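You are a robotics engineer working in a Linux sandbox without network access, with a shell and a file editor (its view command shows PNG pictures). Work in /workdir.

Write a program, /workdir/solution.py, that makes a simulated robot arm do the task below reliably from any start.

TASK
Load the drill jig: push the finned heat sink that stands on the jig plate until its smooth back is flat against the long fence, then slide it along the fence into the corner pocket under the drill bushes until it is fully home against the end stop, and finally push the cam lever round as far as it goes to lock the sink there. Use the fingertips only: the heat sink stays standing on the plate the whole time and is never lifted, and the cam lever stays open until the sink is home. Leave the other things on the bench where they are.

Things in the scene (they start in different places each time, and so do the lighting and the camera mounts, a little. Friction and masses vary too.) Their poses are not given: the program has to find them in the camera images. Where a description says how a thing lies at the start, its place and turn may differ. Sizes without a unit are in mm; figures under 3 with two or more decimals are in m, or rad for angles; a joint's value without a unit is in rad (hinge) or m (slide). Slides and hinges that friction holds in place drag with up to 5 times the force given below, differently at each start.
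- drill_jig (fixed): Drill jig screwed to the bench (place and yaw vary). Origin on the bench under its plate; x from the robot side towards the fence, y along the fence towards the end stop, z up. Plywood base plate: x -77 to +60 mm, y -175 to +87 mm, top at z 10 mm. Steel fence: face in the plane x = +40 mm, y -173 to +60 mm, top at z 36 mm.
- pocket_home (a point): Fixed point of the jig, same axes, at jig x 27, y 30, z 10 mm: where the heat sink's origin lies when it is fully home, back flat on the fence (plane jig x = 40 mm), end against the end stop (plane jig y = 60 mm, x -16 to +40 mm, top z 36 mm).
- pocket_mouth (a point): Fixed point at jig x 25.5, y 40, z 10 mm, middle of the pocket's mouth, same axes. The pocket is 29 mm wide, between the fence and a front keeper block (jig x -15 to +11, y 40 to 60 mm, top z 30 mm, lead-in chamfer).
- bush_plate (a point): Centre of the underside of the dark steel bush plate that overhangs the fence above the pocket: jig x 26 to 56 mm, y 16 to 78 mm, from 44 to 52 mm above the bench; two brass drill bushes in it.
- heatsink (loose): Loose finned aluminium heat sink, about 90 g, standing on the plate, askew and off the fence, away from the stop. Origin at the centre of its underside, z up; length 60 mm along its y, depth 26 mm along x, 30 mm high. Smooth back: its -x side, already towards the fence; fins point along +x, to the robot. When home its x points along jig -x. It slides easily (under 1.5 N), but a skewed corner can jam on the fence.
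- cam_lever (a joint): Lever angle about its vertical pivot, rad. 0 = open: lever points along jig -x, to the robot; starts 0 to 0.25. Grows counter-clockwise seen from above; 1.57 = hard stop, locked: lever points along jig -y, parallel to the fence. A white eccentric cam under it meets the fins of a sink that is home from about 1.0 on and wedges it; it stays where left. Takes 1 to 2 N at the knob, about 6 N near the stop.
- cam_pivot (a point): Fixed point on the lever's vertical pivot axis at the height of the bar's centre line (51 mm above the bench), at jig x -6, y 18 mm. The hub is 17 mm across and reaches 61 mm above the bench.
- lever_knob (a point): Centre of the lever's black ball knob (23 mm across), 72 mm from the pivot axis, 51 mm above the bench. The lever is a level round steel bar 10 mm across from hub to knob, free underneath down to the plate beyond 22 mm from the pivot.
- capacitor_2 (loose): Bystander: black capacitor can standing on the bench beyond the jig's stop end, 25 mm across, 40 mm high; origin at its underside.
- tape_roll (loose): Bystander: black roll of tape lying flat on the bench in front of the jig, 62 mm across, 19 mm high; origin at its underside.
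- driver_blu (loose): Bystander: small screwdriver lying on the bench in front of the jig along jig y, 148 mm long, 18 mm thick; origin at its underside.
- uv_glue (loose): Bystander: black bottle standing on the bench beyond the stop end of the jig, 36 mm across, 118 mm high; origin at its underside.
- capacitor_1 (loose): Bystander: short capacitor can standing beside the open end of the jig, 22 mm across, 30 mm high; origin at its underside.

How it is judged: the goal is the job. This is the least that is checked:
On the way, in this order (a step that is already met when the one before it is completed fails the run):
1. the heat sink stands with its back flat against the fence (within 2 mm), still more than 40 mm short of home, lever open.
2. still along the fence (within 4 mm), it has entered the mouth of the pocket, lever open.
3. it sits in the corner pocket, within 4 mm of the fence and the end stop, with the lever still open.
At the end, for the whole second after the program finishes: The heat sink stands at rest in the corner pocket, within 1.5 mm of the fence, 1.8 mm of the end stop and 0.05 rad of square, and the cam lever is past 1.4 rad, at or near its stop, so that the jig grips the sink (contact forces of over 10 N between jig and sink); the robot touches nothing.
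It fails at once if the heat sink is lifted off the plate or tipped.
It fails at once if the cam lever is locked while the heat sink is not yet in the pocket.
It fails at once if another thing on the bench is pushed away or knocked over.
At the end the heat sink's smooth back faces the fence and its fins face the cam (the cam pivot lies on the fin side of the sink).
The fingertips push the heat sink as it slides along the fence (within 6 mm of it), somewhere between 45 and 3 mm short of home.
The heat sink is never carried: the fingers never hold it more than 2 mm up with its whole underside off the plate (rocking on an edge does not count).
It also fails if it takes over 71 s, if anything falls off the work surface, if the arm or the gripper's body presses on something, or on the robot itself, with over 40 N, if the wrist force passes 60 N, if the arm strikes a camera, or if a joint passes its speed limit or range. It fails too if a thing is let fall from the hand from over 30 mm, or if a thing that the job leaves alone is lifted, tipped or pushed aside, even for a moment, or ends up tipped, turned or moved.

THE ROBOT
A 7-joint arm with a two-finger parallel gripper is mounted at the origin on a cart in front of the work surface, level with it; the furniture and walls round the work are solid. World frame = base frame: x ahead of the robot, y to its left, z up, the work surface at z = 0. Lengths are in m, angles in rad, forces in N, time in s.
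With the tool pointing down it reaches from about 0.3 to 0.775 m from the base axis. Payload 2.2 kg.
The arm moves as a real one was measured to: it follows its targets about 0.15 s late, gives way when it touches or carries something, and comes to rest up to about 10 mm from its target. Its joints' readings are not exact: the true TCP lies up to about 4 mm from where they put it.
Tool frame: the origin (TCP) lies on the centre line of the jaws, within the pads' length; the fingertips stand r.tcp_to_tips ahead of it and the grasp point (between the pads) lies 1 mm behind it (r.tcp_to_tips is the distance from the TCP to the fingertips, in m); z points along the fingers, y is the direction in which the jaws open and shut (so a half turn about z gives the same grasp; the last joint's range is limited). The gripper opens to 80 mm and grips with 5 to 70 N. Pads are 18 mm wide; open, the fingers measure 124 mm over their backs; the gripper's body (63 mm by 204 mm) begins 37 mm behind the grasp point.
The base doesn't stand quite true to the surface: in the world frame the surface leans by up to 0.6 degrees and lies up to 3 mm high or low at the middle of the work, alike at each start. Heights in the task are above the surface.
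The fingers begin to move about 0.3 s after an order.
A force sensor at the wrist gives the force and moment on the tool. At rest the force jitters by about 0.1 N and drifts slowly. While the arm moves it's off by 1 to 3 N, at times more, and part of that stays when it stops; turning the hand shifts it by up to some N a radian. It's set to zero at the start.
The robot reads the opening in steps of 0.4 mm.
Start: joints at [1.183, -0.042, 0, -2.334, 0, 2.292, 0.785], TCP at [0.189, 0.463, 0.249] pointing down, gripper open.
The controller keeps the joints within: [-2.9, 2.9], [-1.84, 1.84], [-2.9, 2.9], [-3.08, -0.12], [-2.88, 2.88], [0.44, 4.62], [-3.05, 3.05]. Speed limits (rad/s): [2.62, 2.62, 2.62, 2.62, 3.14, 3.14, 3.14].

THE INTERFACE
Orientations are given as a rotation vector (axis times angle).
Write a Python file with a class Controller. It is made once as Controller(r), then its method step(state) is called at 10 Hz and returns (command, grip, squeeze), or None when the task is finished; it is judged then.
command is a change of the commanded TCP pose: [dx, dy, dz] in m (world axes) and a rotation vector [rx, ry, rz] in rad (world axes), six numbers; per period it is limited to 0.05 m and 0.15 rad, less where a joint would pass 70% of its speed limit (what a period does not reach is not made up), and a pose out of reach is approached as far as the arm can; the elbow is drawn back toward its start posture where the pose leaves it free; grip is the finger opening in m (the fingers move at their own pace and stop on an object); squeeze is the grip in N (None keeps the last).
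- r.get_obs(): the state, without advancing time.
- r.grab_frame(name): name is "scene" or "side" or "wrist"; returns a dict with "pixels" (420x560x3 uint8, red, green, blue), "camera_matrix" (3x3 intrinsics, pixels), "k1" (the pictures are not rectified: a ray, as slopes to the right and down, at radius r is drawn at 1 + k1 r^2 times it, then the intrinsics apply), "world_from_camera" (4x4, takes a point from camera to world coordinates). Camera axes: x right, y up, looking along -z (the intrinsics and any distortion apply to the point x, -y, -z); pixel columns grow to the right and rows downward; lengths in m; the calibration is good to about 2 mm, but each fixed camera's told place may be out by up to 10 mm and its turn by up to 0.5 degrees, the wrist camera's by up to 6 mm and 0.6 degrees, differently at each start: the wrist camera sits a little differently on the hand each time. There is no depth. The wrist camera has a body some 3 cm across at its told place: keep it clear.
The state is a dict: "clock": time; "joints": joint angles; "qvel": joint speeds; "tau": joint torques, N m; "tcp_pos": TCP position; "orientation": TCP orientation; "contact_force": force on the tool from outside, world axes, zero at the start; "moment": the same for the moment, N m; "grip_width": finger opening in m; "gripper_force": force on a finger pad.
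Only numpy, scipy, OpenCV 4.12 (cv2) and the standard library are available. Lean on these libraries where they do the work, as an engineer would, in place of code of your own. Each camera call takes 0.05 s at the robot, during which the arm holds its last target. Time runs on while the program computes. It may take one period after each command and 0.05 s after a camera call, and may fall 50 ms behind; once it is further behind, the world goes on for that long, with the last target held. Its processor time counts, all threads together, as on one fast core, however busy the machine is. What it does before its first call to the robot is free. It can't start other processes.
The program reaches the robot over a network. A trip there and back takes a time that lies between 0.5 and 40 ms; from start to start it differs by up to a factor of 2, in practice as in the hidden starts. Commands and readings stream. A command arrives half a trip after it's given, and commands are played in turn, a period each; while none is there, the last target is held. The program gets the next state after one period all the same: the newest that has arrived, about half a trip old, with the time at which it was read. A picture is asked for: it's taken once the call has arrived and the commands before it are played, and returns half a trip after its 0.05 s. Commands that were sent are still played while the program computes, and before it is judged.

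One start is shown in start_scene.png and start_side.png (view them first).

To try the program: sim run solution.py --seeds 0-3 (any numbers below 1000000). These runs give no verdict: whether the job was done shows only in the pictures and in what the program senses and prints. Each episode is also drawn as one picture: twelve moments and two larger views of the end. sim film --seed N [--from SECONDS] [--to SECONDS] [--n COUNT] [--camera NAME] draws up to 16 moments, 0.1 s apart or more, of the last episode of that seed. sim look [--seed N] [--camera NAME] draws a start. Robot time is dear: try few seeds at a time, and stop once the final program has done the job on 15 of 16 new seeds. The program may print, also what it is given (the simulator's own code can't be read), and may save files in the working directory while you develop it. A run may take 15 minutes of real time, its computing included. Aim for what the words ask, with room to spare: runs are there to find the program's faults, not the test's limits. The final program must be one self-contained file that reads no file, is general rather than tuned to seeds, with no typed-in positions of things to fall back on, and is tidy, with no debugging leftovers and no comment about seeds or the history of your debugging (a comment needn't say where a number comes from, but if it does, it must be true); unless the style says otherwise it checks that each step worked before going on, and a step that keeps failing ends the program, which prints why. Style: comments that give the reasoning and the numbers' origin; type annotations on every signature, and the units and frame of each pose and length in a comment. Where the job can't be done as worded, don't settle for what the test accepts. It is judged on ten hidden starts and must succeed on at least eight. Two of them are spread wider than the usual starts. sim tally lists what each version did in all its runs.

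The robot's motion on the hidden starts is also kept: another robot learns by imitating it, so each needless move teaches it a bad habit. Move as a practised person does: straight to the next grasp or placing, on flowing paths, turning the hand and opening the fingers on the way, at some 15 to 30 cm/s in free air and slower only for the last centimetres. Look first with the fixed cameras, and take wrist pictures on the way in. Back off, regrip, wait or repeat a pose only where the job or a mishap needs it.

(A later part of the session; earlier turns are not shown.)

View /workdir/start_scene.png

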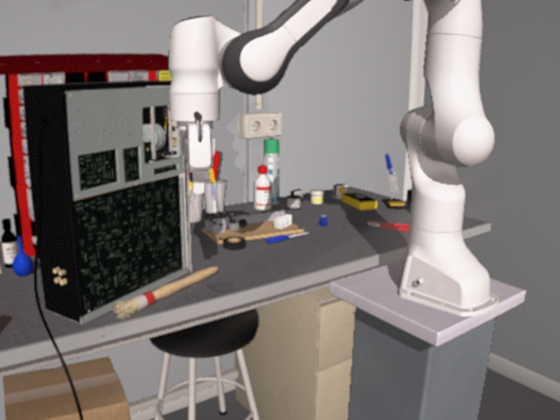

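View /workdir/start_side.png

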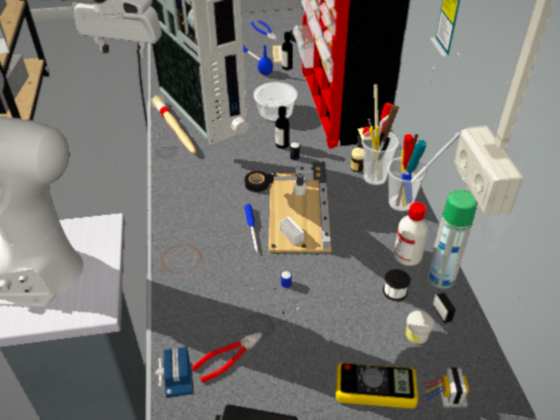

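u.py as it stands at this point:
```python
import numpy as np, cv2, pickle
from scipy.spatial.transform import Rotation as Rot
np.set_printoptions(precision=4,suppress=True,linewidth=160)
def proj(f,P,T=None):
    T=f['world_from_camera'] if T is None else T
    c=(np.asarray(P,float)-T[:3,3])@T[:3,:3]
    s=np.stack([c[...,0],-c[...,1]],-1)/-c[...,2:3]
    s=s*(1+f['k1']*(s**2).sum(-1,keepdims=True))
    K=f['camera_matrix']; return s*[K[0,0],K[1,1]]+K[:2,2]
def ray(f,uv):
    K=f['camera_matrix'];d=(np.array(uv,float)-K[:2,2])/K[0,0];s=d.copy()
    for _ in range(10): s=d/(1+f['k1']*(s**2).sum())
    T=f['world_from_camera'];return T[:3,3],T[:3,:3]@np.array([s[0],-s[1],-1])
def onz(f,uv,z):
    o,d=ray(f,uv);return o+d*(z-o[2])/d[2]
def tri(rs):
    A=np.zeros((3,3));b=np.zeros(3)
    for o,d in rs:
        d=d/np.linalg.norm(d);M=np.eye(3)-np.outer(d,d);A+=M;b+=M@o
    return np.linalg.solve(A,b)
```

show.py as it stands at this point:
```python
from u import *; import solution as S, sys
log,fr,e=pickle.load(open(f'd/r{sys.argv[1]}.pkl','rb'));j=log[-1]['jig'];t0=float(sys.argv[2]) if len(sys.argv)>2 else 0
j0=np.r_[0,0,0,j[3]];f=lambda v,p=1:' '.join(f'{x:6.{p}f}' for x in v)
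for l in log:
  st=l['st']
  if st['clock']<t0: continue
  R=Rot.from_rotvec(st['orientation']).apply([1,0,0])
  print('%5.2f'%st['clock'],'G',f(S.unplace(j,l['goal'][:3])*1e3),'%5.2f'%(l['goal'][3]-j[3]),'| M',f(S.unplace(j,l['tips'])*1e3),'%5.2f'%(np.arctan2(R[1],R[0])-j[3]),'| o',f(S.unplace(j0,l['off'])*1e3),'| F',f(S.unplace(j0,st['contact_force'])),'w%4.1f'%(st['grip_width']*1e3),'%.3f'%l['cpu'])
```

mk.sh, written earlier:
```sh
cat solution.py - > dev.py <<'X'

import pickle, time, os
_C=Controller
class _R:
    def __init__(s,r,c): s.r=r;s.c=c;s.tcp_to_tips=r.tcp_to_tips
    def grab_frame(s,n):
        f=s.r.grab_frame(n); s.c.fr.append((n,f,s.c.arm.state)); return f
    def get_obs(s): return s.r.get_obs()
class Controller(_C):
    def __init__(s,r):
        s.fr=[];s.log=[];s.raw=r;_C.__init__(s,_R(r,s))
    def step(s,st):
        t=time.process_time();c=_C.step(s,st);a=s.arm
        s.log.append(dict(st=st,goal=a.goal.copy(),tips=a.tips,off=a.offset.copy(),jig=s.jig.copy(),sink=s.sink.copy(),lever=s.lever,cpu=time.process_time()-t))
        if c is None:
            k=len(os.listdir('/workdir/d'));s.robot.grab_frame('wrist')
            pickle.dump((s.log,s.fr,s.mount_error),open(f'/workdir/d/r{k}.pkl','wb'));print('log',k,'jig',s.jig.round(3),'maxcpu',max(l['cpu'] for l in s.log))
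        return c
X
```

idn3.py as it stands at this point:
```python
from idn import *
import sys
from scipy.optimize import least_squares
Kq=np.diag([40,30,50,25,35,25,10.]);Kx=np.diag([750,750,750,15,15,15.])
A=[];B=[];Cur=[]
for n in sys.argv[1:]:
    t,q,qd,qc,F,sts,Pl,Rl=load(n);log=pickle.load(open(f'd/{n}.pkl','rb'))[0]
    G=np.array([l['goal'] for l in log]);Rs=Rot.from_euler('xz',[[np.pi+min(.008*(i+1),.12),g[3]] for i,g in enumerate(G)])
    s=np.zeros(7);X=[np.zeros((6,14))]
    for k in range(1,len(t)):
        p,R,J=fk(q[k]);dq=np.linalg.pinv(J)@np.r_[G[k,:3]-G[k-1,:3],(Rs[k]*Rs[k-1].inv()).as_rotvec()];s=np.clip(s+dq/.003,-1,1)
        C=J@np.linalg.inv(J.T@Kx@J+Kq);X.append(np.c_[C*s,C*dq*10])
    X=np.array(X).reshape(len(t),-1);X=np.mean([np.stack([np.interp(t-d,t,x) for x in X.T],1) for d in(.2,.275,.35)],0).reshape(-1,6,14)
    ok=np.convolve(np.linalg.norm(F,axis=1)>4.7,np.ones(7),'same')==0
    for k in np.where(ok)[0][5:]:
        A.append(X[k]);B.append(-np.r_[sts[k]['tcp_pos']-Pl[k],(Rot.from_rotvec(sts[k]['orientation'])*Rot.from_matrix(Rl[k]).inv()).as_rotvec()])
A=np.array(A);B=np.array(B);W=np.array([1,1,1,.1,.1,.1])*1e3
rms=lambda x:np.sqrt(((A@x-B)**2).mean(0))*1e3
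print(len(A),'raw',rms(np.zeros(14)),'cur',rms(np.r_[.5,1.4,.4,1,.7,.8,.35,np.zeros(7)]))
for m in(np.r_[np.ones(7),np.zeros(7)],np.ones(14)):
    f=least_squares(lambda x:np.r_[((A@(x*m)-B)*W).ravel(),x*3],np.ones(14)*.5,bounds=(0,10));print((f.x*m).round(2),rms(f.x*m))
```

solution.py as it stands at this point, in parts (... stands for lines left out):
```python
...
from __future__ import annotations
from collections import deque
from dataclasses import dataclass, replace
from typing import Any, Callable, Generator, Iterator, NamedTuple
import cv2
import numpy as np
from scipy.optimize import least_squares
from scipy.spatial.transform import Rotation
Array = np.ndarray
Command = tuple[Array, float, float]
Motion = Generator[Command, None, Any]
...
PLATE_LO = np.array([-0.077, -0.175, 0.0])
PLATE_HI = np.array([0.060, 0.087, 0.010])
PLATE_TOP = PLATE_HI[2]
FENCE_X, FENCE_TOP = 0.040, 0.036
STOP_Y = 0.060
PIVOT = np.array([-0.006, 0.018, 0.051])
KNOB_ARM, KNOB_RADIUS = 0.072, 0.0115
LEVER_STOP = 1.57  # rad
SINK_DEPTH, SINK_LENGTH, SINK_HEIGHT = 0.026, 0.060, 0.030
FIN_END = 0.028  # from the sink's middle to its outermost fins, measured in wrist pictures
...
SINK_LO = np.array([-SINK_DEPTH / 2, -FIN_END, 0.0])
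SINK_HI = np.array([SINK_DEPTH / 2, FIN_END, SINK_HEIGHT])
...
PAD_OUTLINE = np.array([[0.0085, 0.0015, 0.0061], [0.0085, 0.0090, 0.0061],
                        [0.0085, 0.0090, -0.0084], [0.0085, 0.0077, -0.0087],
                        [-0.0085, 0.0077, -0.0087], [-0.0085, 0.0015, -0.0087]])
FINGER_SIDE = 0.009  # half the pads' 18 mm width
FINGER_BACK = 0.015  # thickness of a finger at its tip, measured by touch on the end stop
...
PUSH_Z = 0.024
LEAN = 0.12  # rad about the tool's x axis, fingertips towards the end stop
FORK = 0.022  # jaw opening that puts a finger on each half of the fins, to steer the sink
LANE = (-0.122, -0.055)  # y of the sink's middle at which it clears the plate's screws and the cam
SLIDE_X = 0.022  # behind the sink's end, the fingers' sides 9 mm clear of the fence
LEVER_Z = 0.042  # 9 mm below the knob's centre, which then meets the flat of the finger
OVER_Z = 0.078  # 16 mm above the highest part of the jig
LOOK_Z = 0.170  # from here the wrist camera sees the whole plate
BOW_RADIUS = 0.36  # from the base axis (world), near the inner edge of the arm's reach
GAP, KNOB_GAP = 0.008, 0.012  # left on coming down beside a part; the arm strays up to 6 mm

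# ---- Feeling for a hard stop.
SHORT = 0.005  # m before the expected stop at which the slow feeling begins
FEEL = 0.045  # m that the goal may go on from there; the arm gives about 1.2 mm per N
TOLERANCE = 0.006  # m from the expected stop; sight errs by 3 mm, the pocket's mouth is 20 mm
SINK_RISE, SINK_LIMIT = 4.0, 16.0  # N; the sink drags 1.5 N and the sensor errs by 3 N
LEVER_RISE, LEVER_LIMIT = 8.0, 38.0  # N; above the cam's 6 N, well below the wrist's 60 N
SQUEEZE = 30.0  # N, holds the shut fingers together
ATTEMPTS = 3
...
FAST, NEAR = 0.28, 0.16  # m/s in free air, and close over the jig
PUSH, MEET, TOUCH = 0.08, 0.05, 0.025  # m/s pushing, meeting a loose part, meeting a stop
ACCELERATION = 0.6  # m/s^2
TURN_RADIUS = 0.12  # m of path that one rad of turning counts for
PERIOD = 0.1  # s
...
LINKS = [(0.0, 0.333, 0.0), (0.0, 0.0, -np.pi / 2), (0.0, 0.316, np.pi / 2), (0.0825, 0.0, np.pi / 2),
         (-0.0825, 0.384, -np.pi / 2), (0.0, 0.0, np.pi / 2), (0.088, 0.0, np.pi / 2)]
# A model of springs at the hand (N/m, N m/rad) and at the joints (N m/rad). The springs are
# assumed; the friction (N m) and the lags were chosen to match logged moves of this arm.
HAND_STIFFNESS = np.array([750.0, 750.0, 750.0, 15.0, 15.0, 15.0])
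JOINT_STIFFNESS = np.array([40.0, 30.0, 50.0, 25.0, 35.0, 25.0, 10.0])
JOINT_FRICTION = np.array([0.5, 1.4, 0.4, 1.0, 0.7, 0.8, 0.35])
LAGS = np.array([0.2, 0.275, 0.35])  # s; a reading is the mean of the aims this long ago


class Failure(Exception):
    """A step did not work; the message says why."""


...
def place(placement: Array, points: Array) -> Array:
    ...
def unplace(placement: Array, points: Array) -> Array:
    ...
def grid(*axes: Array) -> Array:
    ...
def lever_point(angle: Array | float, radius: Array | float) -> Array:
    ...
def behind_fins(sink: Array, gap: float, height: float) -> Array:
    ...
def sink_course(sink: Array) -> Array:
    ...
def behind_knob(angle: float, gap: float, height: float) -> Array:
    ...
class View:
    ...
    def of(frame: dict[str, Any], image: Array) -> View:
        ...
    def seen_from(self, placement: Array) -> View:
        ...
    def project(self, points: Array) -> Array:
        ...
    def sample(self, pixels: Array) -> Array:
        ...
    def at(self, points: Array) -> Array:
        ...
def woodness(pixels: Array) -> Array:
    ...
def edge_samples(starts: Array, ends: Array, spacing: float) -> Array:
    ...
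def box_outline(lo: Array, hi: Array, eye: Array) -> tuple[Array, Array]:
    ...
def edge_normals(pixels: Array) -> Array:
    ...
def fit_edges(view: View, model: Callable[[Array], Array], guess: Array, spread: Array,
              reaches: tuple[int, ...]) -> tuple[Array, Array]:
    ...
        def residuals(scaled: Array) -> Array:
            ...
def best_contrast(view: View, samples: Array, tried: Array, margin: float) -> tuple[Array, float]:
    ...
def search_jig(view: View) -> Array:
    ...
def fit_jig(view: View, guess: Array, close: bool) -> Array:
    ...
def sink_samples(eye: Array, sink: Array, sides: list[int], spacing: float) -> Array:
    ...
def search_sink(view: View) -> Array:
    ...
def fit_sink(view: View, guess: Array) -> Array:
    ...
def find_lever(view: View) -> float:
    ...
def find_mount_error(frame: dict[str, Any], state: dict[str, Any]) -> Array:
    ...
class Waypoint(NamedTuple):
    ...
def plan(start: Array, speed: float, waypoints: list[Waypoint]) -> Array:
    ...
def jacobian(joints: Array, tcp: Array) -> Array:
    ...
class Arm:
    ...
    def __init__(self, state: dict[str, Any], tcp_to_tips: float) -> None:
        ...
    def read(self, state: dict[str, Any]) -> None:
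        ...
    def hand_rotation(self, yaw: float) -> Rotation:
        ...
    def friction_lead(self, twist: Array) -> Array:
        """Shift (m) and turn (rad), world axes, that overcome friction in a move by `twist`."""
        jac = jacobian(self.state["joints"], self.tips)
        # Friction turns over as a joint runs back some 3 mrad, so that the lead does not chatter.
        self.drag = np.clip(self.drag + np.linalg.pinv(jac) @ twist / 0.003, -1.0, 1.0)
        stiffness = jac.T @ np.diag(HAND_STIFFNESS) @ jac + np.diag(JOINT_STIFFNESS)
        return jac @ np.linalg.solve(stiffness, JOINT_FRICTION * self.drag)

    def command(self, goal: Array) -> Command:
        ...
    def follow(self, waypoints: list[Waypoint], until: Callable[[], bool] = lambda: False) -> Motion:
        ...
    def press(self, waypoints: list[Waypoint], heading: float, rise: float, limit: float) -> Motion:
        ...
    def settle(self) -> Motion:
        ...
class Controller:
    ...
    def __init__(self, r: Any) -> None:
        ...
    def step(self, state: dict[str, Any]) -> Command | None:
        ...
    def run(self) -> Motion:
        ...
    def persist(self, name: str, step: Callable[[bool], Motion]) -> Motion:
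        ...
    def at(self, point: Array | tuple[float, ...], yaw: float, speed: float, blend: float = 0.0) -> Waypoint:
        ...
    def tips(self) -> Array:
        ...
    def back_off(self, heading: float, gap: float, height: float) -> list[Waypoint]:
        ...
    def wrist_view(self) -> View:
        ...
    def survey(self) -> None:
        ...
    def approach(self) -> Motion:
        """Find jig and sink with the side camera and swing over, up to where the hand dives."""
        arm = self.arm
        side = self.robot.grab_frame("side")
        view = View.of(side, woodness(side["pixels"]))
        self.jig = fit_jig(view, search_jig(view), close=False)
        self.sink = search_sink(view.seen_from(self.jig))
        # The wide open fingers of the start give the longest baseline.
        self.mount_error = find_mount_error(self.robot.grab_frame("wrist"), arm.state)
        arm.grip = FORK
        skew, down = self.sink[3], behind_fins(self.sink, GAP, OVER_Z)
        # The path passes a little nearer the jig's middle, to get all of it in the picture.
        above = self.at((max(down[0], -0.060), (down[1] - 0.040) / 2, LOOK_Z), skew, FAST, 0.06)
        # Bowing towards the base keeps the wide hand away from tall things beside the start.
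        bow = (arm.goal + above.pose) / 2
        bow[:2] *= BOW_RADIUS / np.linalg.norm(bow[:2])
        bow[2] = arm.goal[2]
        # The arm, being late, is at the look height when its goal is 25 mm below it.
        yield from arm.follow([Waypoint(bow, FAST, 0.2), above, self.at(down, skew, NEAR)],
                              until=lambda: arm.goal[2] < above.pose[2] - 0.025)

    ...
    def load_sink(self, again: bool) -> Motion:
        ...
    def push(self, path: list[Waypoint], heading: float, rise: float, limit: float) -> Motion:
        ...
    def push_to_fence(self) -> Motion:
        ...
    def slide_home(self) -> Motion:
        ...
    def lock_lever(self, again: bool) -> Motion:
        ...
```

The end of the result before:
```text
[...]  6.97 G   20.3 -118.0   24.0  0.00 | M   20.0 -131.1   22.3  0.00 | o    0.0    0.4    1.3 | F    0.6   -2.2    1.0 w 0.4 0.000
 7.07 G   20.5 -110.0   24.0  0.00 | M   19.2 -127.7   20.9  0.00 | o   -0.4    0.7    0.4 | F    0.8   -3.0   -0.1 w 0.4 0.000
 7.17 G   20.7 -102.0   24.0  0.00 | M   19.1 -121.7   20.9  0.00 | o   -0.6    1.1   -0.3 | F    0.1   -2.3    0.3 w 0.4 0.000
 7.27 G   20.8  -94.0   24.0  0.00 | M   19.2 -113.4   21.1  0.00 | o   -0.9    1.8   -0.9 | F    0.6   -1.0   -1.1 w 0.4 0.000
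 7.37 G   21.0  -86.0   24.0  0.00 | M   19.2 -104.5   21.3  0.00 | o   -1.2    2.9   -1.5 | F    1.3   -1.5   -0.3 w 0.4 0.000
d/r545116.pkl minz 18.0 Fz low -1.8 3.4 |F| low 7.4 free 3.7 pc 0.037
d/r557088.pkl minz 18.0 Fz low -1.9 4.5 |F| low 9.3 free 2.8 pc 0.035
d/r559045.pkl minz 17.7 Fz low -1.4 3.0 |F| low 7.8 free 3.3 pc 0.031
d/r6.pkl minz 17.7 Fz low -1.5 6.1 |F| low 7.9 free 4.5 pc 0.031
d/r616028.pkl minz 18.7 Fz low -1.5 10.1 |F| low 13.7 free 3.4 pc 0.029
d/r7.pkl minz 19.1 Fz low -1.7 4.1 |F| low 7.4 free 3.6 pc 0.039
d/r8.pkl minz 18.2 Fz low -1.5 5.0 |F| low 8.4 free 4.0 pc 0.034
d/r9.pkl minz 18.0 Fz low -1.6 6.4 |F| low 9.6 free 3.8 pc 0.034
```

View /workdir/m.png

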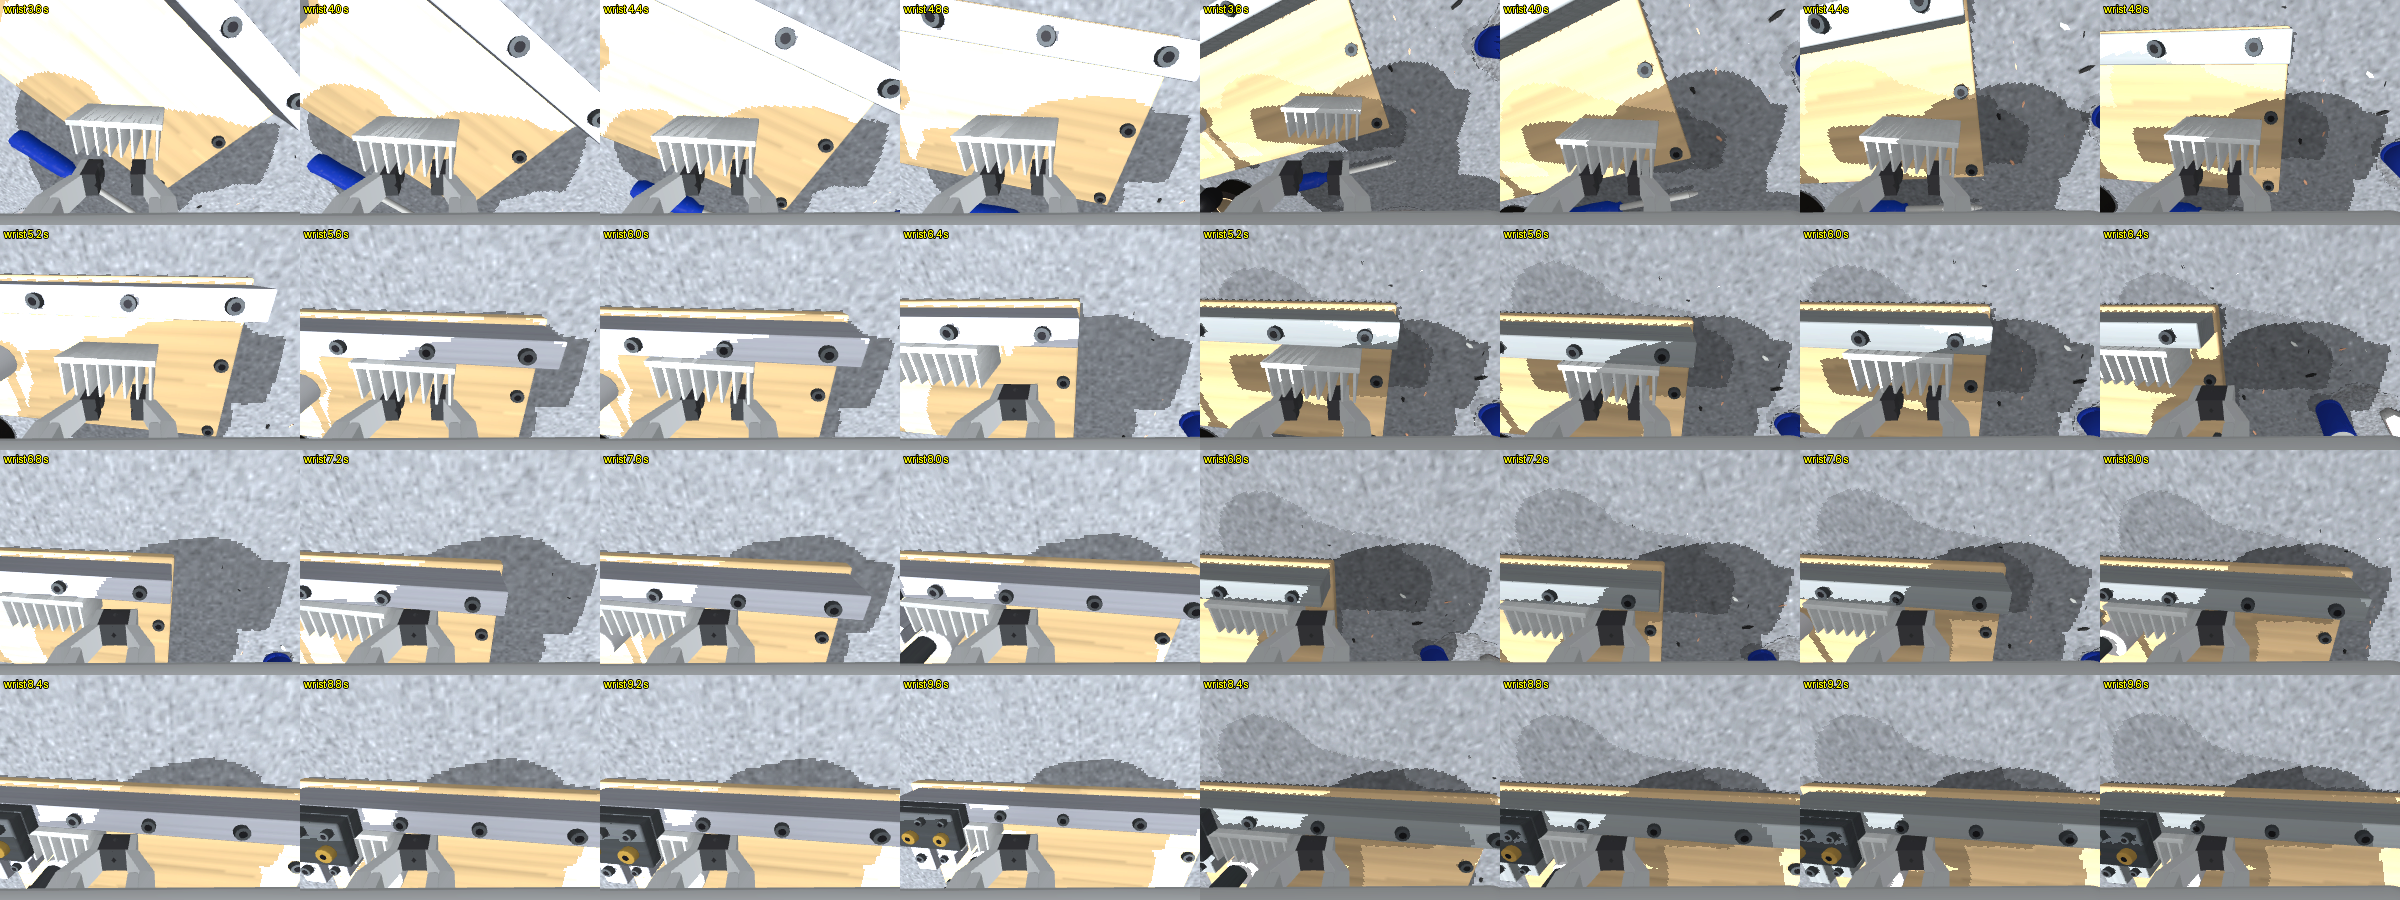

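```bash
cd /workdir; a=$(sim film --seed 2 --from 3.9 --to 4.7 --n 9 --camera wrist | awk '{print $2}'); python3 -c "
import cv2,numpy as np
i=cv2.imread('$a');print(i.shape);cv2.imwrite('m.png',cv2.resize(cv2.convertScaleAbs(i,alpha=1.3),None,fx=1.6,fy=1.6,interpolation=cv2.INTER_CUBIC))"
sed -i 's/np.where(ok)\[0\]\[5:\]/[k for k in np.where(ok)[0] if t[k]>3]/; s/bounds=(0,10)/bounds=(np.r_[np.zeros(7),-5*np.ones(7)],10)/; s/W=np.array(\[1,1,1,/W=np.array([1,1,2,/' idn3.py; python3 idn3.py r6 r7 r8 r9 r545116 r557088 r559045 r616028
```

View /workdir/m.png

```text
(900, 1200, 3)
510 raw [ 5.1087  2.8132  4.0373 10.2636 18.4343 17.2506] cur [3.1024 3.2358 2.1692 5.4173 7.8991 9.3546]
[0.   1.38 0.   1.1  0.76 0.33 0.31 0.   0.   0.   0.   0.   0.   0.  ] [ 3.2687  2.7578  1.9368  6.4228 13.064   9.6971]
[ 0.    1.31  0.    1.04  0.64  0.34  0.13 -5.    0.63 -4.13  0.6   0.09 -0.17  0.98] [ 3.2647  2.2577  1.9119  8.6688 13.4186  6.7776]
```

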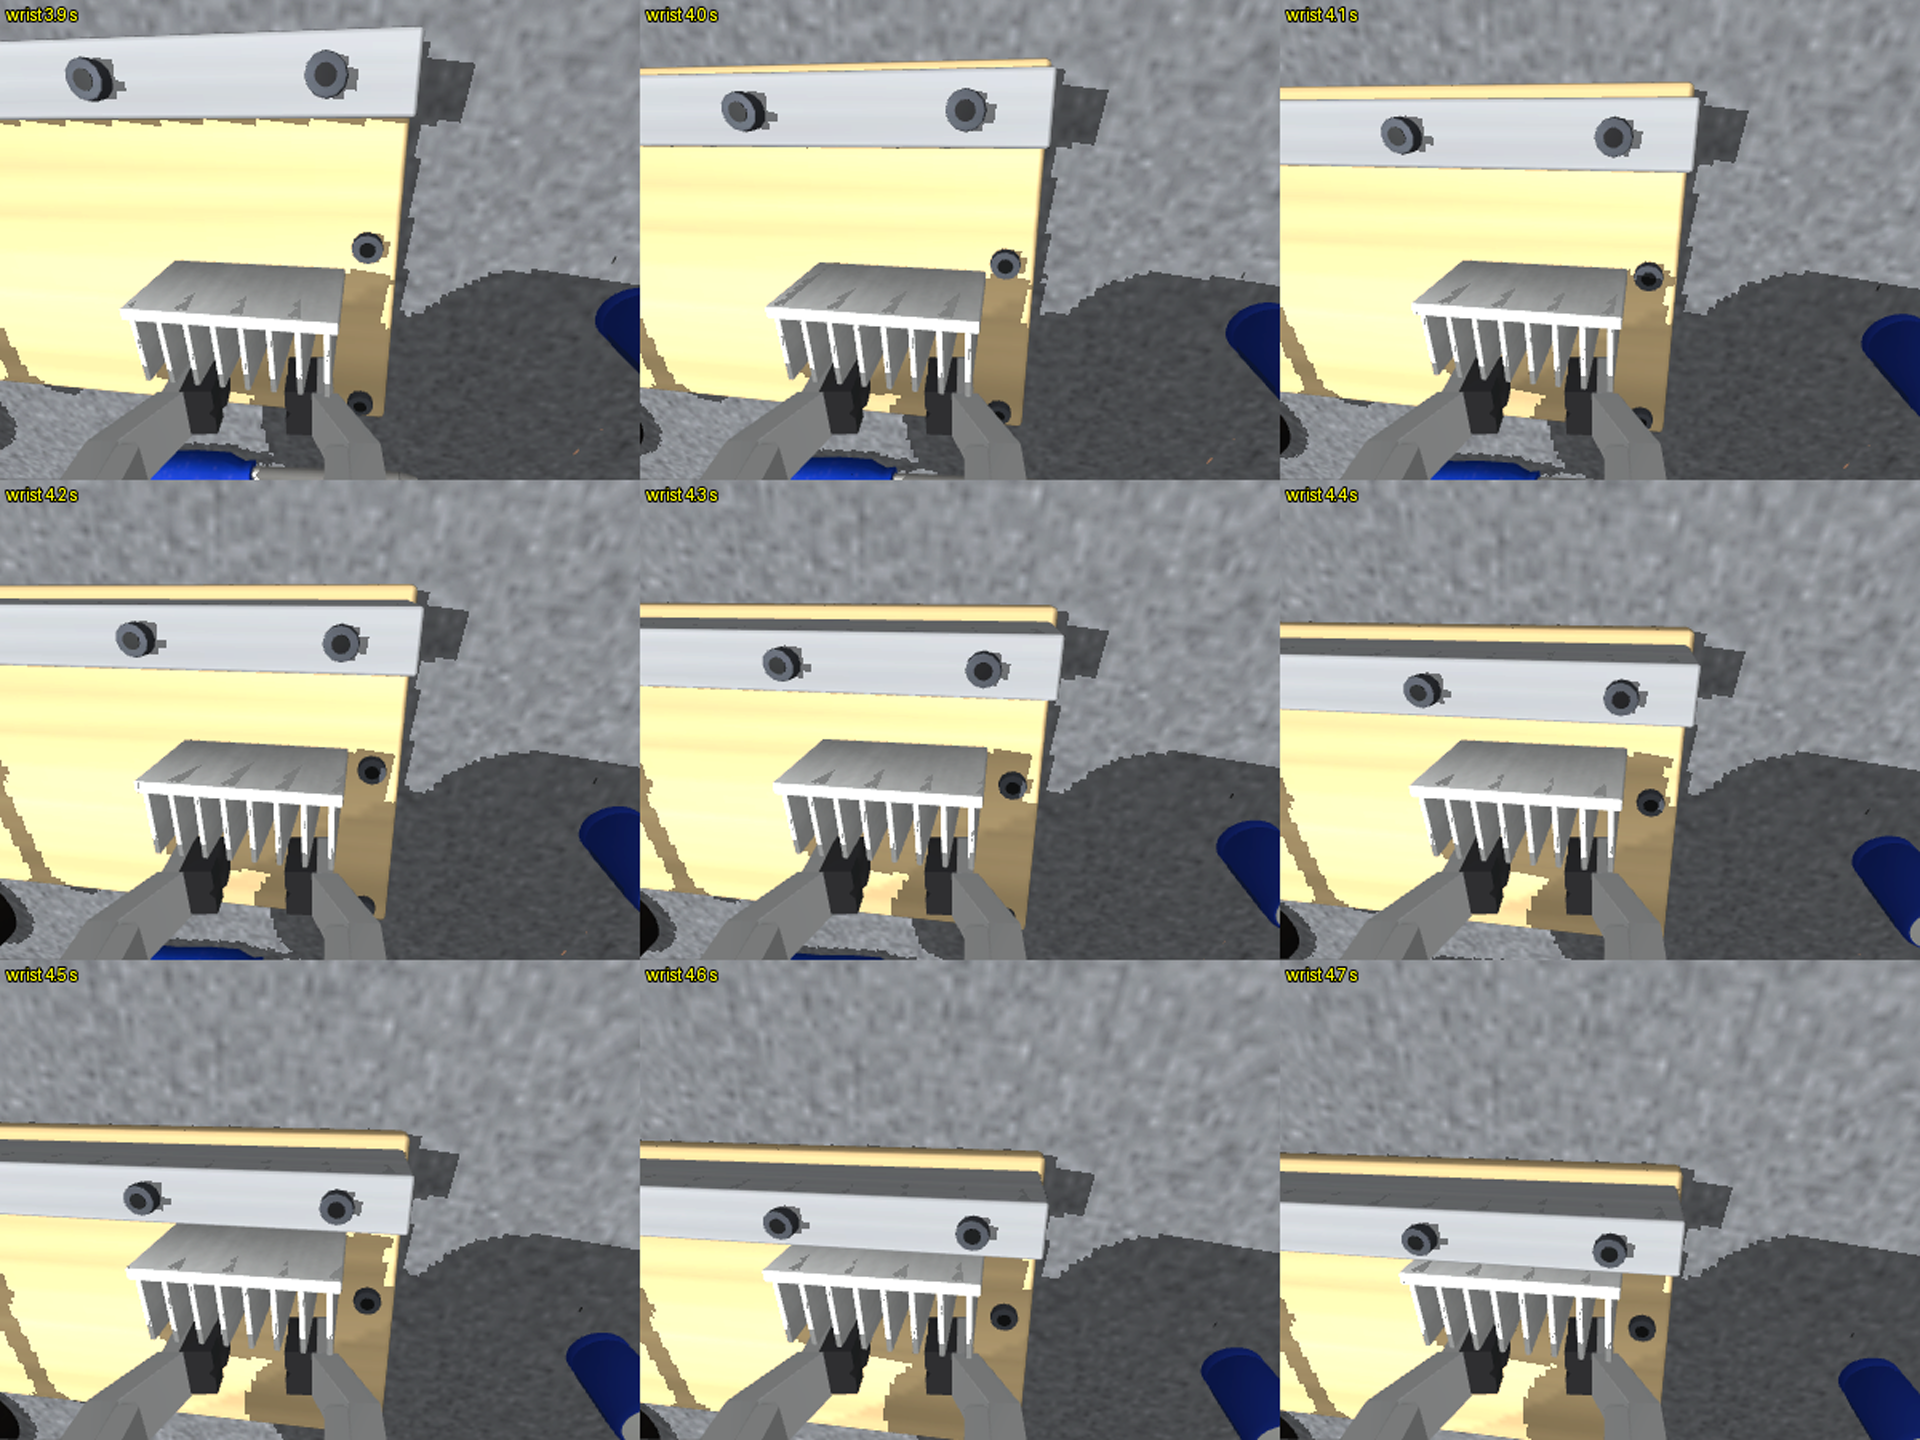

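```bash
cd /workdir; cat > idn4.py <<'E'
from u import *; import glob
A=[];B=[]
for p in sorted(glob.glob('d/r*.pkl')):
    if p=='d/r5.pkl':continue
    log=pickle.load(open(p,'rb'))[0];t=np.array([l['st']['clock'] for l in log]);G=np.array([l['goal'][:3] for l in log]);O=np.array([l['off'] for l in log]);T=np.array([l['tips'] for l in log]);F=np.array([l['st']['contact_force'] for l in log])
    lag=lambda c:np.mean([np.stack([np.interp(t-d,t,x) for x in c.T],1) for d in(.2,.275,.35)],0)
    r=G[:,:2]/np.linalg.norm(G[:,:2],axis=1)[:,None];pol=lambda V:np.c_[(V[:,:2]*r).sum(1),V[:,1]*r[:,0]-V[:,0]*r[:,1],V[:,2]]
    V=pol(np.diff(G,axis=0,prepend=G[:1])*10);Ac=np.diff(V,axis=0,prepend=V[:1])*10
    ok=(np.convolve(np.linalg.norm(F,axis=1)>4.7,np.ones(3),'same')==0)&(t>3)&(t<t[-1]-3.5)
    A.append(np.c_[lag(V),lag(Ac),np.ones(len(t))][ok]);B.append(pol(T-lag(G-O))[ok])
A=np.vstack(A);B=np.vstack(B)
for c in([0,1,2,6],[0,1,2,3,4,5,6]):
  X=np.linalg.lstsq(A[:,c],B,rcond=None)[0];print(X.T,B.std(0)*1e3,(B-A[:,c]@X).std(0)*1e3)
E
python3 idn4.py
```

```text
[[ 0.0119  0.0001  0.0442 -0.0009]
 [-0.0026  0.0473 -0.0028  0.0005]
 [ 0.0299  0.0043  0.0141 -0.0008]] [2.6013 3.1979 2.0185] [1.194  1.1911 1.3442]
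[[ 0.0128 -0.0028  0.0441 -0.0005  0.0016 -0.0027 -0.0008]
 [ 0.0011  0.0478 -0.0014 -0.0023 -0.0039 -0.0002  0.0006]
 [ 0.0335 -0.0016  0.0156 -0.0006  0.0017 -0.0066 -0.0007]] [2.6013 3.1979 2.0185] [1.0705 0.9441 0.8273]
```

```bash
cd /workdir; python3 - <<'E'
s=open('solution.py').read()
s=s.replace('''LAGS = np.array([0.2''','''# What is then left over (m) per m/s of speed, in outward, sideways and upward axes; fitted
# to logged moves. Left alone, the tips would rise 4 mm in the push and might rock the sink.
DRIFT = np.array([[0.012, 0.0, 0.044], [0.0, 0.047, 0.0], [0.033, 0.0, 0.015]])
LAGS = np.array([0.2''')
s=s.replace('''        return jac @ np.linalg.solve(stiffness, JOINT_FRICTION * self.drag)
''','''        lead = jac @ np.linalg.solve(stiffness, JOINT_FRICTION * self.drag)
        polar = Rotation.from_euler("z", np.arctan2(self.tips[1], self.tips[0])).as_matrix()
        lead[:3] -= polar @ DRIFT @ polar.T @ twist[:3] / PERIOD
        return lead
''')
s=s.replace('that overcome friction in a move by `twist`."""','to lead a period\'s move of `twist` by."""')
s=s.replace("BOW_RADIUS = 0.36","BOW_RADIUS = 0.34")
s=s.replace('''        # The path passes a little nearer the jig's middle, to get all of it in the picture.
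        above = self.at((max(down[0], -0.060), (down[1] - 0.040) / 2, LOOK_Z), skew, FAST, 0.06)
''','''        # To get the whole plate in the picture the path passes nearer its middle (y = -40 mm),
        # and further up still if the turned hand puts the stop end at the picture's top.
        look_y = (down[1] - 0.040) / 2 + 0.04 * max(skew, 0.0)
        above = self.at((max(down[0], -0.060), look_y, LOOK_Z), skew, FAST, 0.06)
''')
import re
s=re.sub(r'\n *print\("(fence|home|lever|seen)".*','',s)
open('solution.py','w').write(s)
E
sh mk.sh; cp dev.py f1.py; cat >> f1.py <<'E'
_fs=fit_sink;_n=[0]
def fit_sink(v,g):
    _n[0]+=1;r=_fs(v,g);print('sink',r.round(4))
    if _n[0]==1: raise Failure('injected')
    return r
_P=Controller.push;_m=[0,0,0]
def push(s,path,h,rise,limit):
    i=0 if rise==LEVER_RISE else 1 if h>1 else 2;_m[i]+=1
    if _m[i]==1:
        s.pushing=h;yield from s.arm.follow(path[:-1] if i else path[:9]);yield from s.arm.settle();return True
    return (yield from _P(s,path,h,rise,limit))
Controller.push=push
E
sim run dev.py --seeds 2; python3 show.py $(ls -tr d | tail -1 | sed 's/r//;s/.pkl//') 2.4 | cut -c1-125 | head -92;  sim run f1.py --seeds 5
```

```text
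seed 2: ran (15.2 s)
  peaks (forces smoothed over 0.04 s; joint_speed as a share of its limit): {'wrist_N': 21.29, 'joint_speed': 0.35}
  printed:
    Done: the heat sink is home and the cam lever is locked.
    log 565116 jig [ 0.566  0.116 -0.002  0.111] maxcpu 0.14605626300000002
seed 2 drawn, picture: /workdir/pics/film_16_2.png
1 run
 2.42 G  -46.2  -75.8  154.4  0.02 | M  -83.2  -37.6  182.7  0.11 | o   -3.0    3.9   -2.1 | F   -1.9    1.2    0.3 w21.9 0.0
 2.52 G  -42.1  -85.7  138.6  0.01 | M  -64.5  -54.2  176.1  0.07 | o   -2.1    3.1   -2.0 | F   -0.1   -1.1    1.5 w21.9 0.0
 2.62 G  -44.3  -94.8  125.6  0.01 | M  -50.0  -69.5  166.1  0.04 | o   -0.9    2.1   -1.4 | F    0.1    0.0    0.9 w21.9 0.0
 2.78 G  -46.4 -103.8  112.5  0.01 | M  -39.0  -87.0  142.2  0.01 | o    0.5    1.6   -1.0 | F    0.2   -0.4   -2.5 w21.9 0.0
 2.88 G  -48.5 -112.9   99.5  0.00 | M  -38.8  -91.4  130.5  0.01 | o    1.9    2.6   -0.1 | F   -1.0    0.9   -0.5 w21.9 0.0
 2.98 G  -50.5 -121.2   86.4 -0.00 | M  -42.3  -97.1  119.4  0.01 | o    2.3    3.3   -0.2 | F   -0.4    0.1    0.3 w21.9 0.0
 3.08 G  -51.6 -126.0   73.6 -0.00 | M  -47.2 -106.3  107.5  0.00 | o    1.7    3.0   -0.7 | F   -0.3    0.3   -0.1 w21.9 0.0
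 3.18 G  -52.0 -127.7   62.2 -0.00 | M  -51.6 -117.1   94.9 -0.00 | o    0.7    2.0   -1.1 | F   -0.5   -1.3    0.2 w21.9 0.0
 3.28 G  -52.1 -127.8   52.1 -0.00 | M  -54.2 -125.9   82.4 -0.00 | o   -0.2    0.8   -1.2 | F   -0.3   -1.3   -1.0 w21.9 0.0
 3.38 G  -52.1 -127.8   42.1 -0.00 | M  -55.8 -130.0   70.4 -0.00 | o   -1.2   -0.1   -1.3 | F   -1.5   -1.1    0.2 w21.9 0.0
 3.48 G  -52.1 -127.8   32.1 -0.00 | M  -54.6 -129.9   59.8 -0.00 | o   -1.6   -0.4   -1.2 | F   -1.0   -0.0   -0.0 w21.9 0.0
 3.58 G  -51.4 -127.8   25.4 -0.00 | M  -52.3 -128.2   49.9 -0.00 | o   -1.2   -0.2   -1.1 | F   -0.1   -0.3    0.2 w21.9 0.0
 3.68 G  -46.4 -127.8   24.0 -0.00 | M  -51.2 -126.9   39.8 -0.00 | o   -0.9    0.2   -1.1 | F   -1.0   -1.5    0.7 w21.9 0.0
 3.78 G  -43.4 -127.8   24.0  0.00 | M  -51.3 -126.9   30.1 -0.00 | o   -0.9    0.4   -1.5 | F   -1.5    0.7    0.1 w21.9 0.0
 3.88 G  -38.2 -127.1   24.0  0.00 | M  -51.2 -127.3   23.4 -0.00 | o   -1.7    0.4   -2.3 | F   -1.4    0.4   -0.3 w21.9 0.0
 3.98 G  -30.3 -126.1   24.0  0.00 | M  -46.9 -128.4   22.1 -0.01 | o   -1.8    0.1   -2.7 | F    0.0    0.2   -0.7 w21.9 0.0
 4.08 G  -22.4 -125.0   24.0  0.00 | M  -40.8 -128.3   24.0 -0.00 | o   -1.2   -0.1   -2.3 | F   -0.4   -1.7   -0.4 w21.9 0.0
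 4.18 G  -14.5 -123.9   24.0  0.00 | M  -33.9 -126.5   26.0 -0.00 | o   -0.6    0.2   -1.5 | F   -2.3    0.1    0.4 w21.9 0.0
 4.28 G   -6.5 -122.9   24.0  0.00 | M  -26.8 -123.9   26.6  0.00 | o   -0.4    0.9   -0.9 | F    0.1    0.3    0.2 w21.9 0.0
 4.38 G    0.5 -122.1   24.0  0.00 | M  -19.7 -122.5   25.9  0.00 | o   -0.4    1.5   -0.6 | F   -1.8   -0.1    0.2 w21.9 0.0
 4.48 G    3.8 -122.0   24.0  0.00 | M  -12.5 -122.4   24.9  0.00 | o   -0.5    1.6   -0.6 | F   -1.6    0.4    0.9 w21.9 0.0
 4.58 G    6.3 -122.0   24.0  0.00 | M   -5.1 -122.5   24.2  0.00 | o   -0.5    1.6   -0.6 | F   -0.8   -0.3    0.2 w21.9 0.0
 4.68 G    8.8 -122.0   24.0  0.00 | M    1.2 -122.4   24.0  0.00 | o   -0.5    1.6   -0.6 | F   -0.7   -0.7    0.8 w21.9 0.0
 4.78 G   11.3 -122.0   24.0  0.00 | M    5.2 -122.3   24.0  0.00 | o   -0.5    1.6   -0.6 | F   -2.6   -0.4    1.5 w21.9 0.0
 4.88 G   13.8 -122.0   24.0  0.00 | M    5.1 -122.2   24.1  0.00 | o   -0.5    1.6   -0.6 | F   -4.1   -0.5    0.9 w21.9 0.0
 4.98 G    2.1 -122.2   24.1  0.00 | M    5.2 -122.2   24.2  0.00 | o   -0.5    1.6   -0.6 | F   -6.5   -0.5    1.1 w21.9 0.0
 5.08 G   -4.1 -124.7   24.0  0.00 | M    5.1 -122.2   24.2  0.00 | o   -0.5    1.6   -0.6 | F   -7.2    0.0    1.8 w21.9 0.0
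 5.18 G   -4.8 -132.5   24.0  0.00 | M    4.4 -122.3   23.8  0.00 | o   -0.5    1.6   -0.6 | F    0.3   -0.6   -0.4 w21.9 0.0
 5.28 G   -4.8 -145.6   24.0  0.00 | M    0.4 -123.2   22.8 -0.00 | o   -0.5    1.6   -0.6 | F   -0.5    0.2    0.0 w21.9 0.0
 5.38 G   -4.8 -160.4   24.0  0.00 | M   -4.5 -126.7   22.3 -0.01 | o   -0.5    1.6   -0.6 | F   -1.7    1.2   -1.1 w16.6 0.0
 5.48 G   -3.8 -170.3   24.0  0.00 | M   -5.0 -135.7   22.8 -0.01 | o   -0.6    2.0   -1.0 | F   -1.2    1.3   -0.8 w 7.2 0.0
 5.58 G    3.6 -174.9   24.0  0.00 | M   -4.5 -149.1   24.4 -0.01 | o   -0.4    2.0   -0.7 | F   -1.9    1.7    0.9 w 1.1 0.0
 5.68 G   11.6 -175.0   24.0  0.00 | M   -4.2 -163.7   25.3 -0.01 | o   -0.3    1.3   -0.2 | F    0.3   -1.2   -0.6 w 0.4 0.0
 5.78 G   18.5 -173.7   24.0  0.00 | M   -2.1 -175.0   25.3 -0.01 | o   -0.9   -0.2    0.1 | F   -1.2   -1.3    0.6 w 0.4 0.0
 5.88 G   20.0 -168.5   24.0  0.00 | M    3.9 -179.1   24.7 -0.01 | o   -1.4   -1.4    0.1 | F   -0.4   -2.9   -0.0 w 0.4 0.0
 5.98 G   20.0 -163.3   24.0  0.00 | M   12.4 -176.1   24.0 -0.00 | o   -1.4   -1.2    0.0 | F   -0.1   -0.5   -0.2 w 0.4 0.0
 6.08 G   20.1 -156.6   24.0  0.00 | M   19.5 -170.7   23.5 -0.00 | o   -0.6   -0.5   -0.2 | F   -0.7   -0.6    0.0 w 0.4 0.0
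 6.18 G   20.2 -148.6   24.0  0.00 | M   21.2 -165.0   23.1  0.00 | o   -0.3    0.1   -0.4 | F   -0.3    0.3    0.1 w 0.4 0.0
 6.28 G   20.4 -140.6   24.0  0.00 | M   20.7 -159.7   22.3 -0.00 | o   -0.4    0.4   -1.0 | F   -0.5   -1.0   -0.2 w 0.4 0.0
 6.38 G   20.5 -132.6   24.0  0.00 | M   19.9 -154.0   22.2 -0.00 | o   -0.6    0.3   -1.4 | F   -0.9   -0.5   -1.1 w 0.4 0.0
 6.48 G   20.6 -124.6   24.0  0.00 | M   19.4 -146.5   23.0 -0.00 | o   -0.9    0.3   -1.5 | F   -0.1   -0.0    0.3 w 0.4 0.0
 6.58 G   20.8 -116.6   24.0  0.00 | M   19.5 -137.9   24.1 -0.00 | o   -1.1    0.6   -1.3 | F    0.1   -1.2   -0.8 w 0.4 0.0
 6.68 G   20.9 -108.6   24.0  0.00 | M   19.7 -129.3   24.8 -0.00 | o   -1.2    1.0   -1.0 | F   -0.7   -0.1   -1.2 w 0.4 0.0
 6.78 G   21.0 -100.7   24.0  0.00 | M   19.8 -121.3   24.9 -0.00 | o   -1.4    1.3   -0.8 | F    0.0   -0.5   -0.4 w 0.4 0.0
 6.88 G   21.1  -92.7   24.0  0.00 | M   20.1 -113.9   24.6 -0.00 | o   -1.6    1.4   -0.7 | F    0.0   -1.0    1.1 w 0.4 0.0
 6.98 G   21.3  -84.7   24.0  0.00 | M   20.3 -106.6   24.3 -0.00 | o   -1.7    1.2   -0.6 | F   -0.1   -1.2    0.8 w 0.4 0.0
 7.08 G   21.4  -76.7   24.0  0.00 | M   20.6  -99.0   24.1 -0.00 | o   -1.8    1.1   -0.6 | F   -0.6   -0.3    0.6 w 0.4 0.0
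 7.18 G   21.5  -68.7   24.0  0.00 | M   20.9  -90.9   24.0 -0.00 | o   -1.8    1.1   -0.6 | F   -0.3   -0.9    0.4 w 0.4 0.0
 7.28 G   21.6  -60.7   24.0  0.00 | M   21.1  -82.7   24.0 -0.00 | o   -1.8    1.1   -0.6 | F   -0.9   -1.2    1.2 w 0.4 0.0
 7.38 G   21.8  -52.7   24.0  0.00 | M   21.2  -74.5   24.0 -0.00 | o   -1.9    1.2   -0.7 | F   -1.2   -0.5    0.1 w 0.4 0.0
 7.48 G   21.9  -44.7   24.0  0.00 | M   21.2  -66.6   23.9 -0.00 | o   -2.0    1.1   -0.7 | F   -0.4   -1.0    0.1 w 0.4 0.0
 7.58 G   22.0  -37.7   24.0  0.00 | M   21.2  -58.8   23.9 -0.00 | o   -2.1    1.1   -0.7 | F   -0.2   -1.1    0.9 w 0.4 0.0
 7.68 G   22.0  -32.6   24.0  0.00 | M   21.3  -50.9   23.9  0.00 | o   -2.2    1.0   -0.7 | F   -0.6   -1.7    0.3 w 0.4 0.0
 7.78 G   22.0  -27.6   24.0  0.00 | M   21.5  -43.1   23.9  0.00 | o   -2.3    1.0   -0.8 | F   -1.9   -0.3   -0.7 w 0.4 0.0
 7.88 G   22.0  -22.6   24.0  0.00 | M   21.6  -36.1   24.0  0.00 | o   -2.4    1.3   -0.7 | F   -1.3   -1.3    0.1 w 0.4 0.0
 7.98 G   22.0  -17.7   24.0  0.00 | M   21.7  -30.7   24.1  0.00 | o   -2.5    1.5   -0.7 | F   -0.9   -0.0    0.3 w 0.4 0.0
 8.08 G   22.0  -14.6   24.0  0.00 | M   21.7  -26.4   24.2  0.00 | o   -2.5    1.3   -0.6 | F   -0.8   -0.0    0.4 w 0.4 0.0
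 8.18 G   22.0  -12.1   24.0  0.00 | M   21.7  -22.2   24.3  0.00 | o   -2.5    1.3   -0.6 | F   -0.6   -1.4    0.2 w 0.4 0.0
 8.28 G   22.0   -9.6   24.0  0.00 | M   21.7  -17.9   24.4  0.00 | o   -2.5    1.3   -0.6 | F   -0.9   -0.3   -0.2 w 0.4 0.0
 8.38 G   22.0   -7.1   24.0  0.00 | M   21.6  -14.1   24.5  0.00 | o   -2.5    1.3   -0.6 | F   -0.6   -0.5   -0.1 w 0.4 0.0
 8.48 G   22.0   -4.6   24.0  0.00 | M   21.5  -11.6   24.6 -0.00 | o   -2.5    1.3   -0.6 | F   -0.0   -0.9   -0.3 w 0.4 0.0
 8.58 G   22.0   -2.1   24.0  0.00 | M   21.4  -10.6   24.5 -0.00 | o   -2.5    1.3   -0.6 | F   -1.5   -4.0    0.7 w 0.4 0.0
 8.68 G   22.0    0.4   24.0  0.00 | M   21.4  -10.6   24.5 -0.00 | o   -2.5    1.3   -0.6 | F   -1.3   -4.0    1.7 w 0.4 0.0
 8.78 G   21.4  -13.6   24.5  0.00 | M   21.4  -10.5   24.5 -0.00 | o   -2.5    1.3   -0.6 | F   -2.1   -6.0    2.5 w 0.4 0.0
 8.88 G   21.4  -18.3   27.8  0.00 | M   21.4  -10.4   24.5 -0.00 | o   -2.5    1.3   -0.6 | F   -2.4   -7.6    2.9 w 0.4 0.0
 8.98 G   21.4  -18.5   35.9  0.00 | M   21.4  -11.3   24.5 -0.00 | o   -2.5    1.3   -0.6 | F   -0.8   -0.2   -0.1 w 0.4 0.0
 9.08 G   21.4  -18.5   49.8  0.00 | M   21.9  -14.3   25.2 -0.00 | o   -2.5    1.3   -0.6 | F   -0.4   -0.2   -0.9 w 0.4 0.0
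 9.18 G   19.9  -17.5   64.5  0.00 | M   23.3  -18.9   28.8 -0.01 | o   -2.5    1.3   -0.6 | F    0.5   -0.7   -1.7 w 0.4 0.0
 9.28 G   12.2  -12.2   75.2  0.01 | M   23.6  -21.0   37.3 -0.01 | o   -1.6    0.3   -1.9 | F   -0.2   -1.5   -1.2 w 0.4 0.0
 9.38 G    0.6   -4.2   78.0  0.01 | M   23.3  -19.8   51.4 -0.01 | o   -1.0   -0.0   -2.3 | F   -0.4   -0.8    0.2 w 0.4 0.0
 9.48 G  -14.0    5.8   78.0  0.02 | M   20.8  -16.5   68.3 -0.00 | o    0.1   -0.1   -1.1 | F    0.1   -0.4   -0.5 w 0.4 0.0
 9.58 G  -33.4   19.0   78.0  0.04 | M   13.9  -10.4   81.3  0.00 | o    1.5   -0.2    1.3 | F    1.3   -1.9    0.6 w 0.4 0.0
 9.68 G  -51.8   31.7   78.0  0.05 | M   -1.1   -1.6   84.6  0.01 | o    1.6   -0.2    2.9 | F    1.0   -2.0    0.3 w 0.4 0.0
 9.78 G  -65.3   40.9   78.0  0.06 | M  -19.7    9.2   81.5  0.03 | o    1.2   -0.3    3.0 | F   -1.4   -2.0   -0.4 w 0.4 0.0
 9.88 G  -75.1   47.7   75.2  0.07 | M  -39.3   21.7   76.8  0.04 | o    0.6   -0.4    2.0 | F   -0.6   -0.3   -1.1 w 0.4 0.0
 9.98 G  -80.2   51.2   64.9  0.07 | M  -57.0   34.4   74.1  0.05 | o   -0.1    0.1    0.7 | F   -2.0    0.2    0.5 w 0.4 0.0
10.08 G  -80.5   51.4   52.6  0.07 | M  -70.1   44.4   73.4  0.06 | o   -0.8    0.8    0.1 | F   -1.5   -0.0    0.6 w 0.4 0.0
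10.18 G  -80.5   50.7   44.6  0.07 | M  -77.4   50.0   70.6  0.07 | o   -1.1    1.2    0.4 | F   -1.7   -0.4    0.1 w 0.4 0.0
10.28 G  -80.1   45.0   42.0  0.07 | M  -80.1   51.4   63.6  0.07 | o   -1.0    1.2    1.3 | F   -0.3   -0.1    0.7 w 0.4 0.0
10.38 G  -79.7   40.0   42.0  0.07 | M  -81.4   51.2   52.8  0.07 | o   -1.3    1.1    1.5 | F   -1.2    0.2    0.3 w 0.4 0.0
10.48 G  -80.5   35.9   42.0  0.12 | M  -82.1   49.6   42.2  0.07 | o   -1.9    1.6    0.2 | F   -1.1    0.3   -0.9 w 0.4 0.0
10.58 G  -81.9   28.9   42.0  0.21 | M  -82.4   44.8   36.8  0.07 | o   -2.6    1.8   -1.7 | F    0.1   -0.5   -1.2 w 0.4 0.0
10.68 G  -82.6   20.3   42.0  0.32 | M  -81.8   40.8   36.8  0.09 | o   -2.8    2.3   -2.7 | F   -3.9    4.7    0.2 w 0.4 0.0
10.78 G  -82.4   11.7   42.0  0.43 | M  -81.8   39.4   38.2  0.14 | o   -2.9    4.3   -3.3 | F   -2.8    4.9   -0.4 w 0.4 0.0
10.88 G  -81.2    3.2   42.0  0.55 | M  -82.0   34.8   41.0  0.23 | o   -2.8    6.7   -3.1 | F   -3.4    4.9   -1.0 w 0.4 0.0
10.98 G  -79.1   -5.1   42.0  0.66 | M  -82.5   25.1   42.3  0.33 | o   -2.8    8.0   -2.9 | F   -2.7    5.9   -1.9 w 0.4 0.0
11.08 G  -76.0  -13.2   42.0  0.77 | M  -81.6   12.5   43.0  0.43 | o   -2.7    7.9   -2.5 | F   -2.3    4.5   -1.1 w 0.4 0.0
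11.18 G  -72.0  -20.8   42.0  0.88 | M  -79.4    1.0   44.1  0.54 | o   -2.3    7.4   -1.9 | F   -1.1    4.6   -1.3 w 0.4 0.0
11.28 G  -67.3  -28.0   42.0  1.00 | M  -76.7   -7.6   44.0  0.66 | o   -1.9    7.4   -1.4 | F   -3.5    5.6    1.6 w 0.4 0.0
11.38 G  -61.7  -34.5   42.0  1.11 | M  -73.9  -14.6   44.1  0.77 | o   -1.8    7.7   -1.0 | F   -2.4    3.3    0.1 w 0.4 0.0
11.48 G  -55.5  -40.5   42.0  1.22 | M  -70.5  -21.3   44.1  0.88 | o   -1.9    8.1   -0.5 | F   -2.7    5.7    1.7 w 0.4 0.0
11.58 G  -50.2  -44.6   42.0  1.31 | M  -66.0  -28.0   44.1  1.00 | o   -2.0    8.4    0.0 | F   -1.8    4.7    0.9 w 0.4 0.0
seed 5: ran (23.77 s)
  peaks (forces smoothed over 0.04 s; joint_speed as a share of its limit): {'wrist_N': 19.95, 'joint_speed': 0.36}
  printed:
    sink [-0.0338 -0.1189  0.01   -0.3706]
    Attempt 1 at loading the sink failed: injected.
    sink [-0.0339 -0.1193  0.01   -0.3708]
    Attempt 2 at loading the sink failed: the push to the fence ended -45 mm from its place.
    sink [-0.019  -0.123   0.01    0.0004]
    The sink jammed 24 mm short of home.
    Attempt 1 at locking the lever failed: the lever stands at 0.60 rad and has not met its stop.
    Done: the heat sink is home and the cam lever is locked.
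    log 490074 jig [ 0.491  0.075 -0.002 -0.173] maxcpu 0.14046002100000005
seed 5 drawn, picture: /workdir/pics/film_17_5.png
1 run
```

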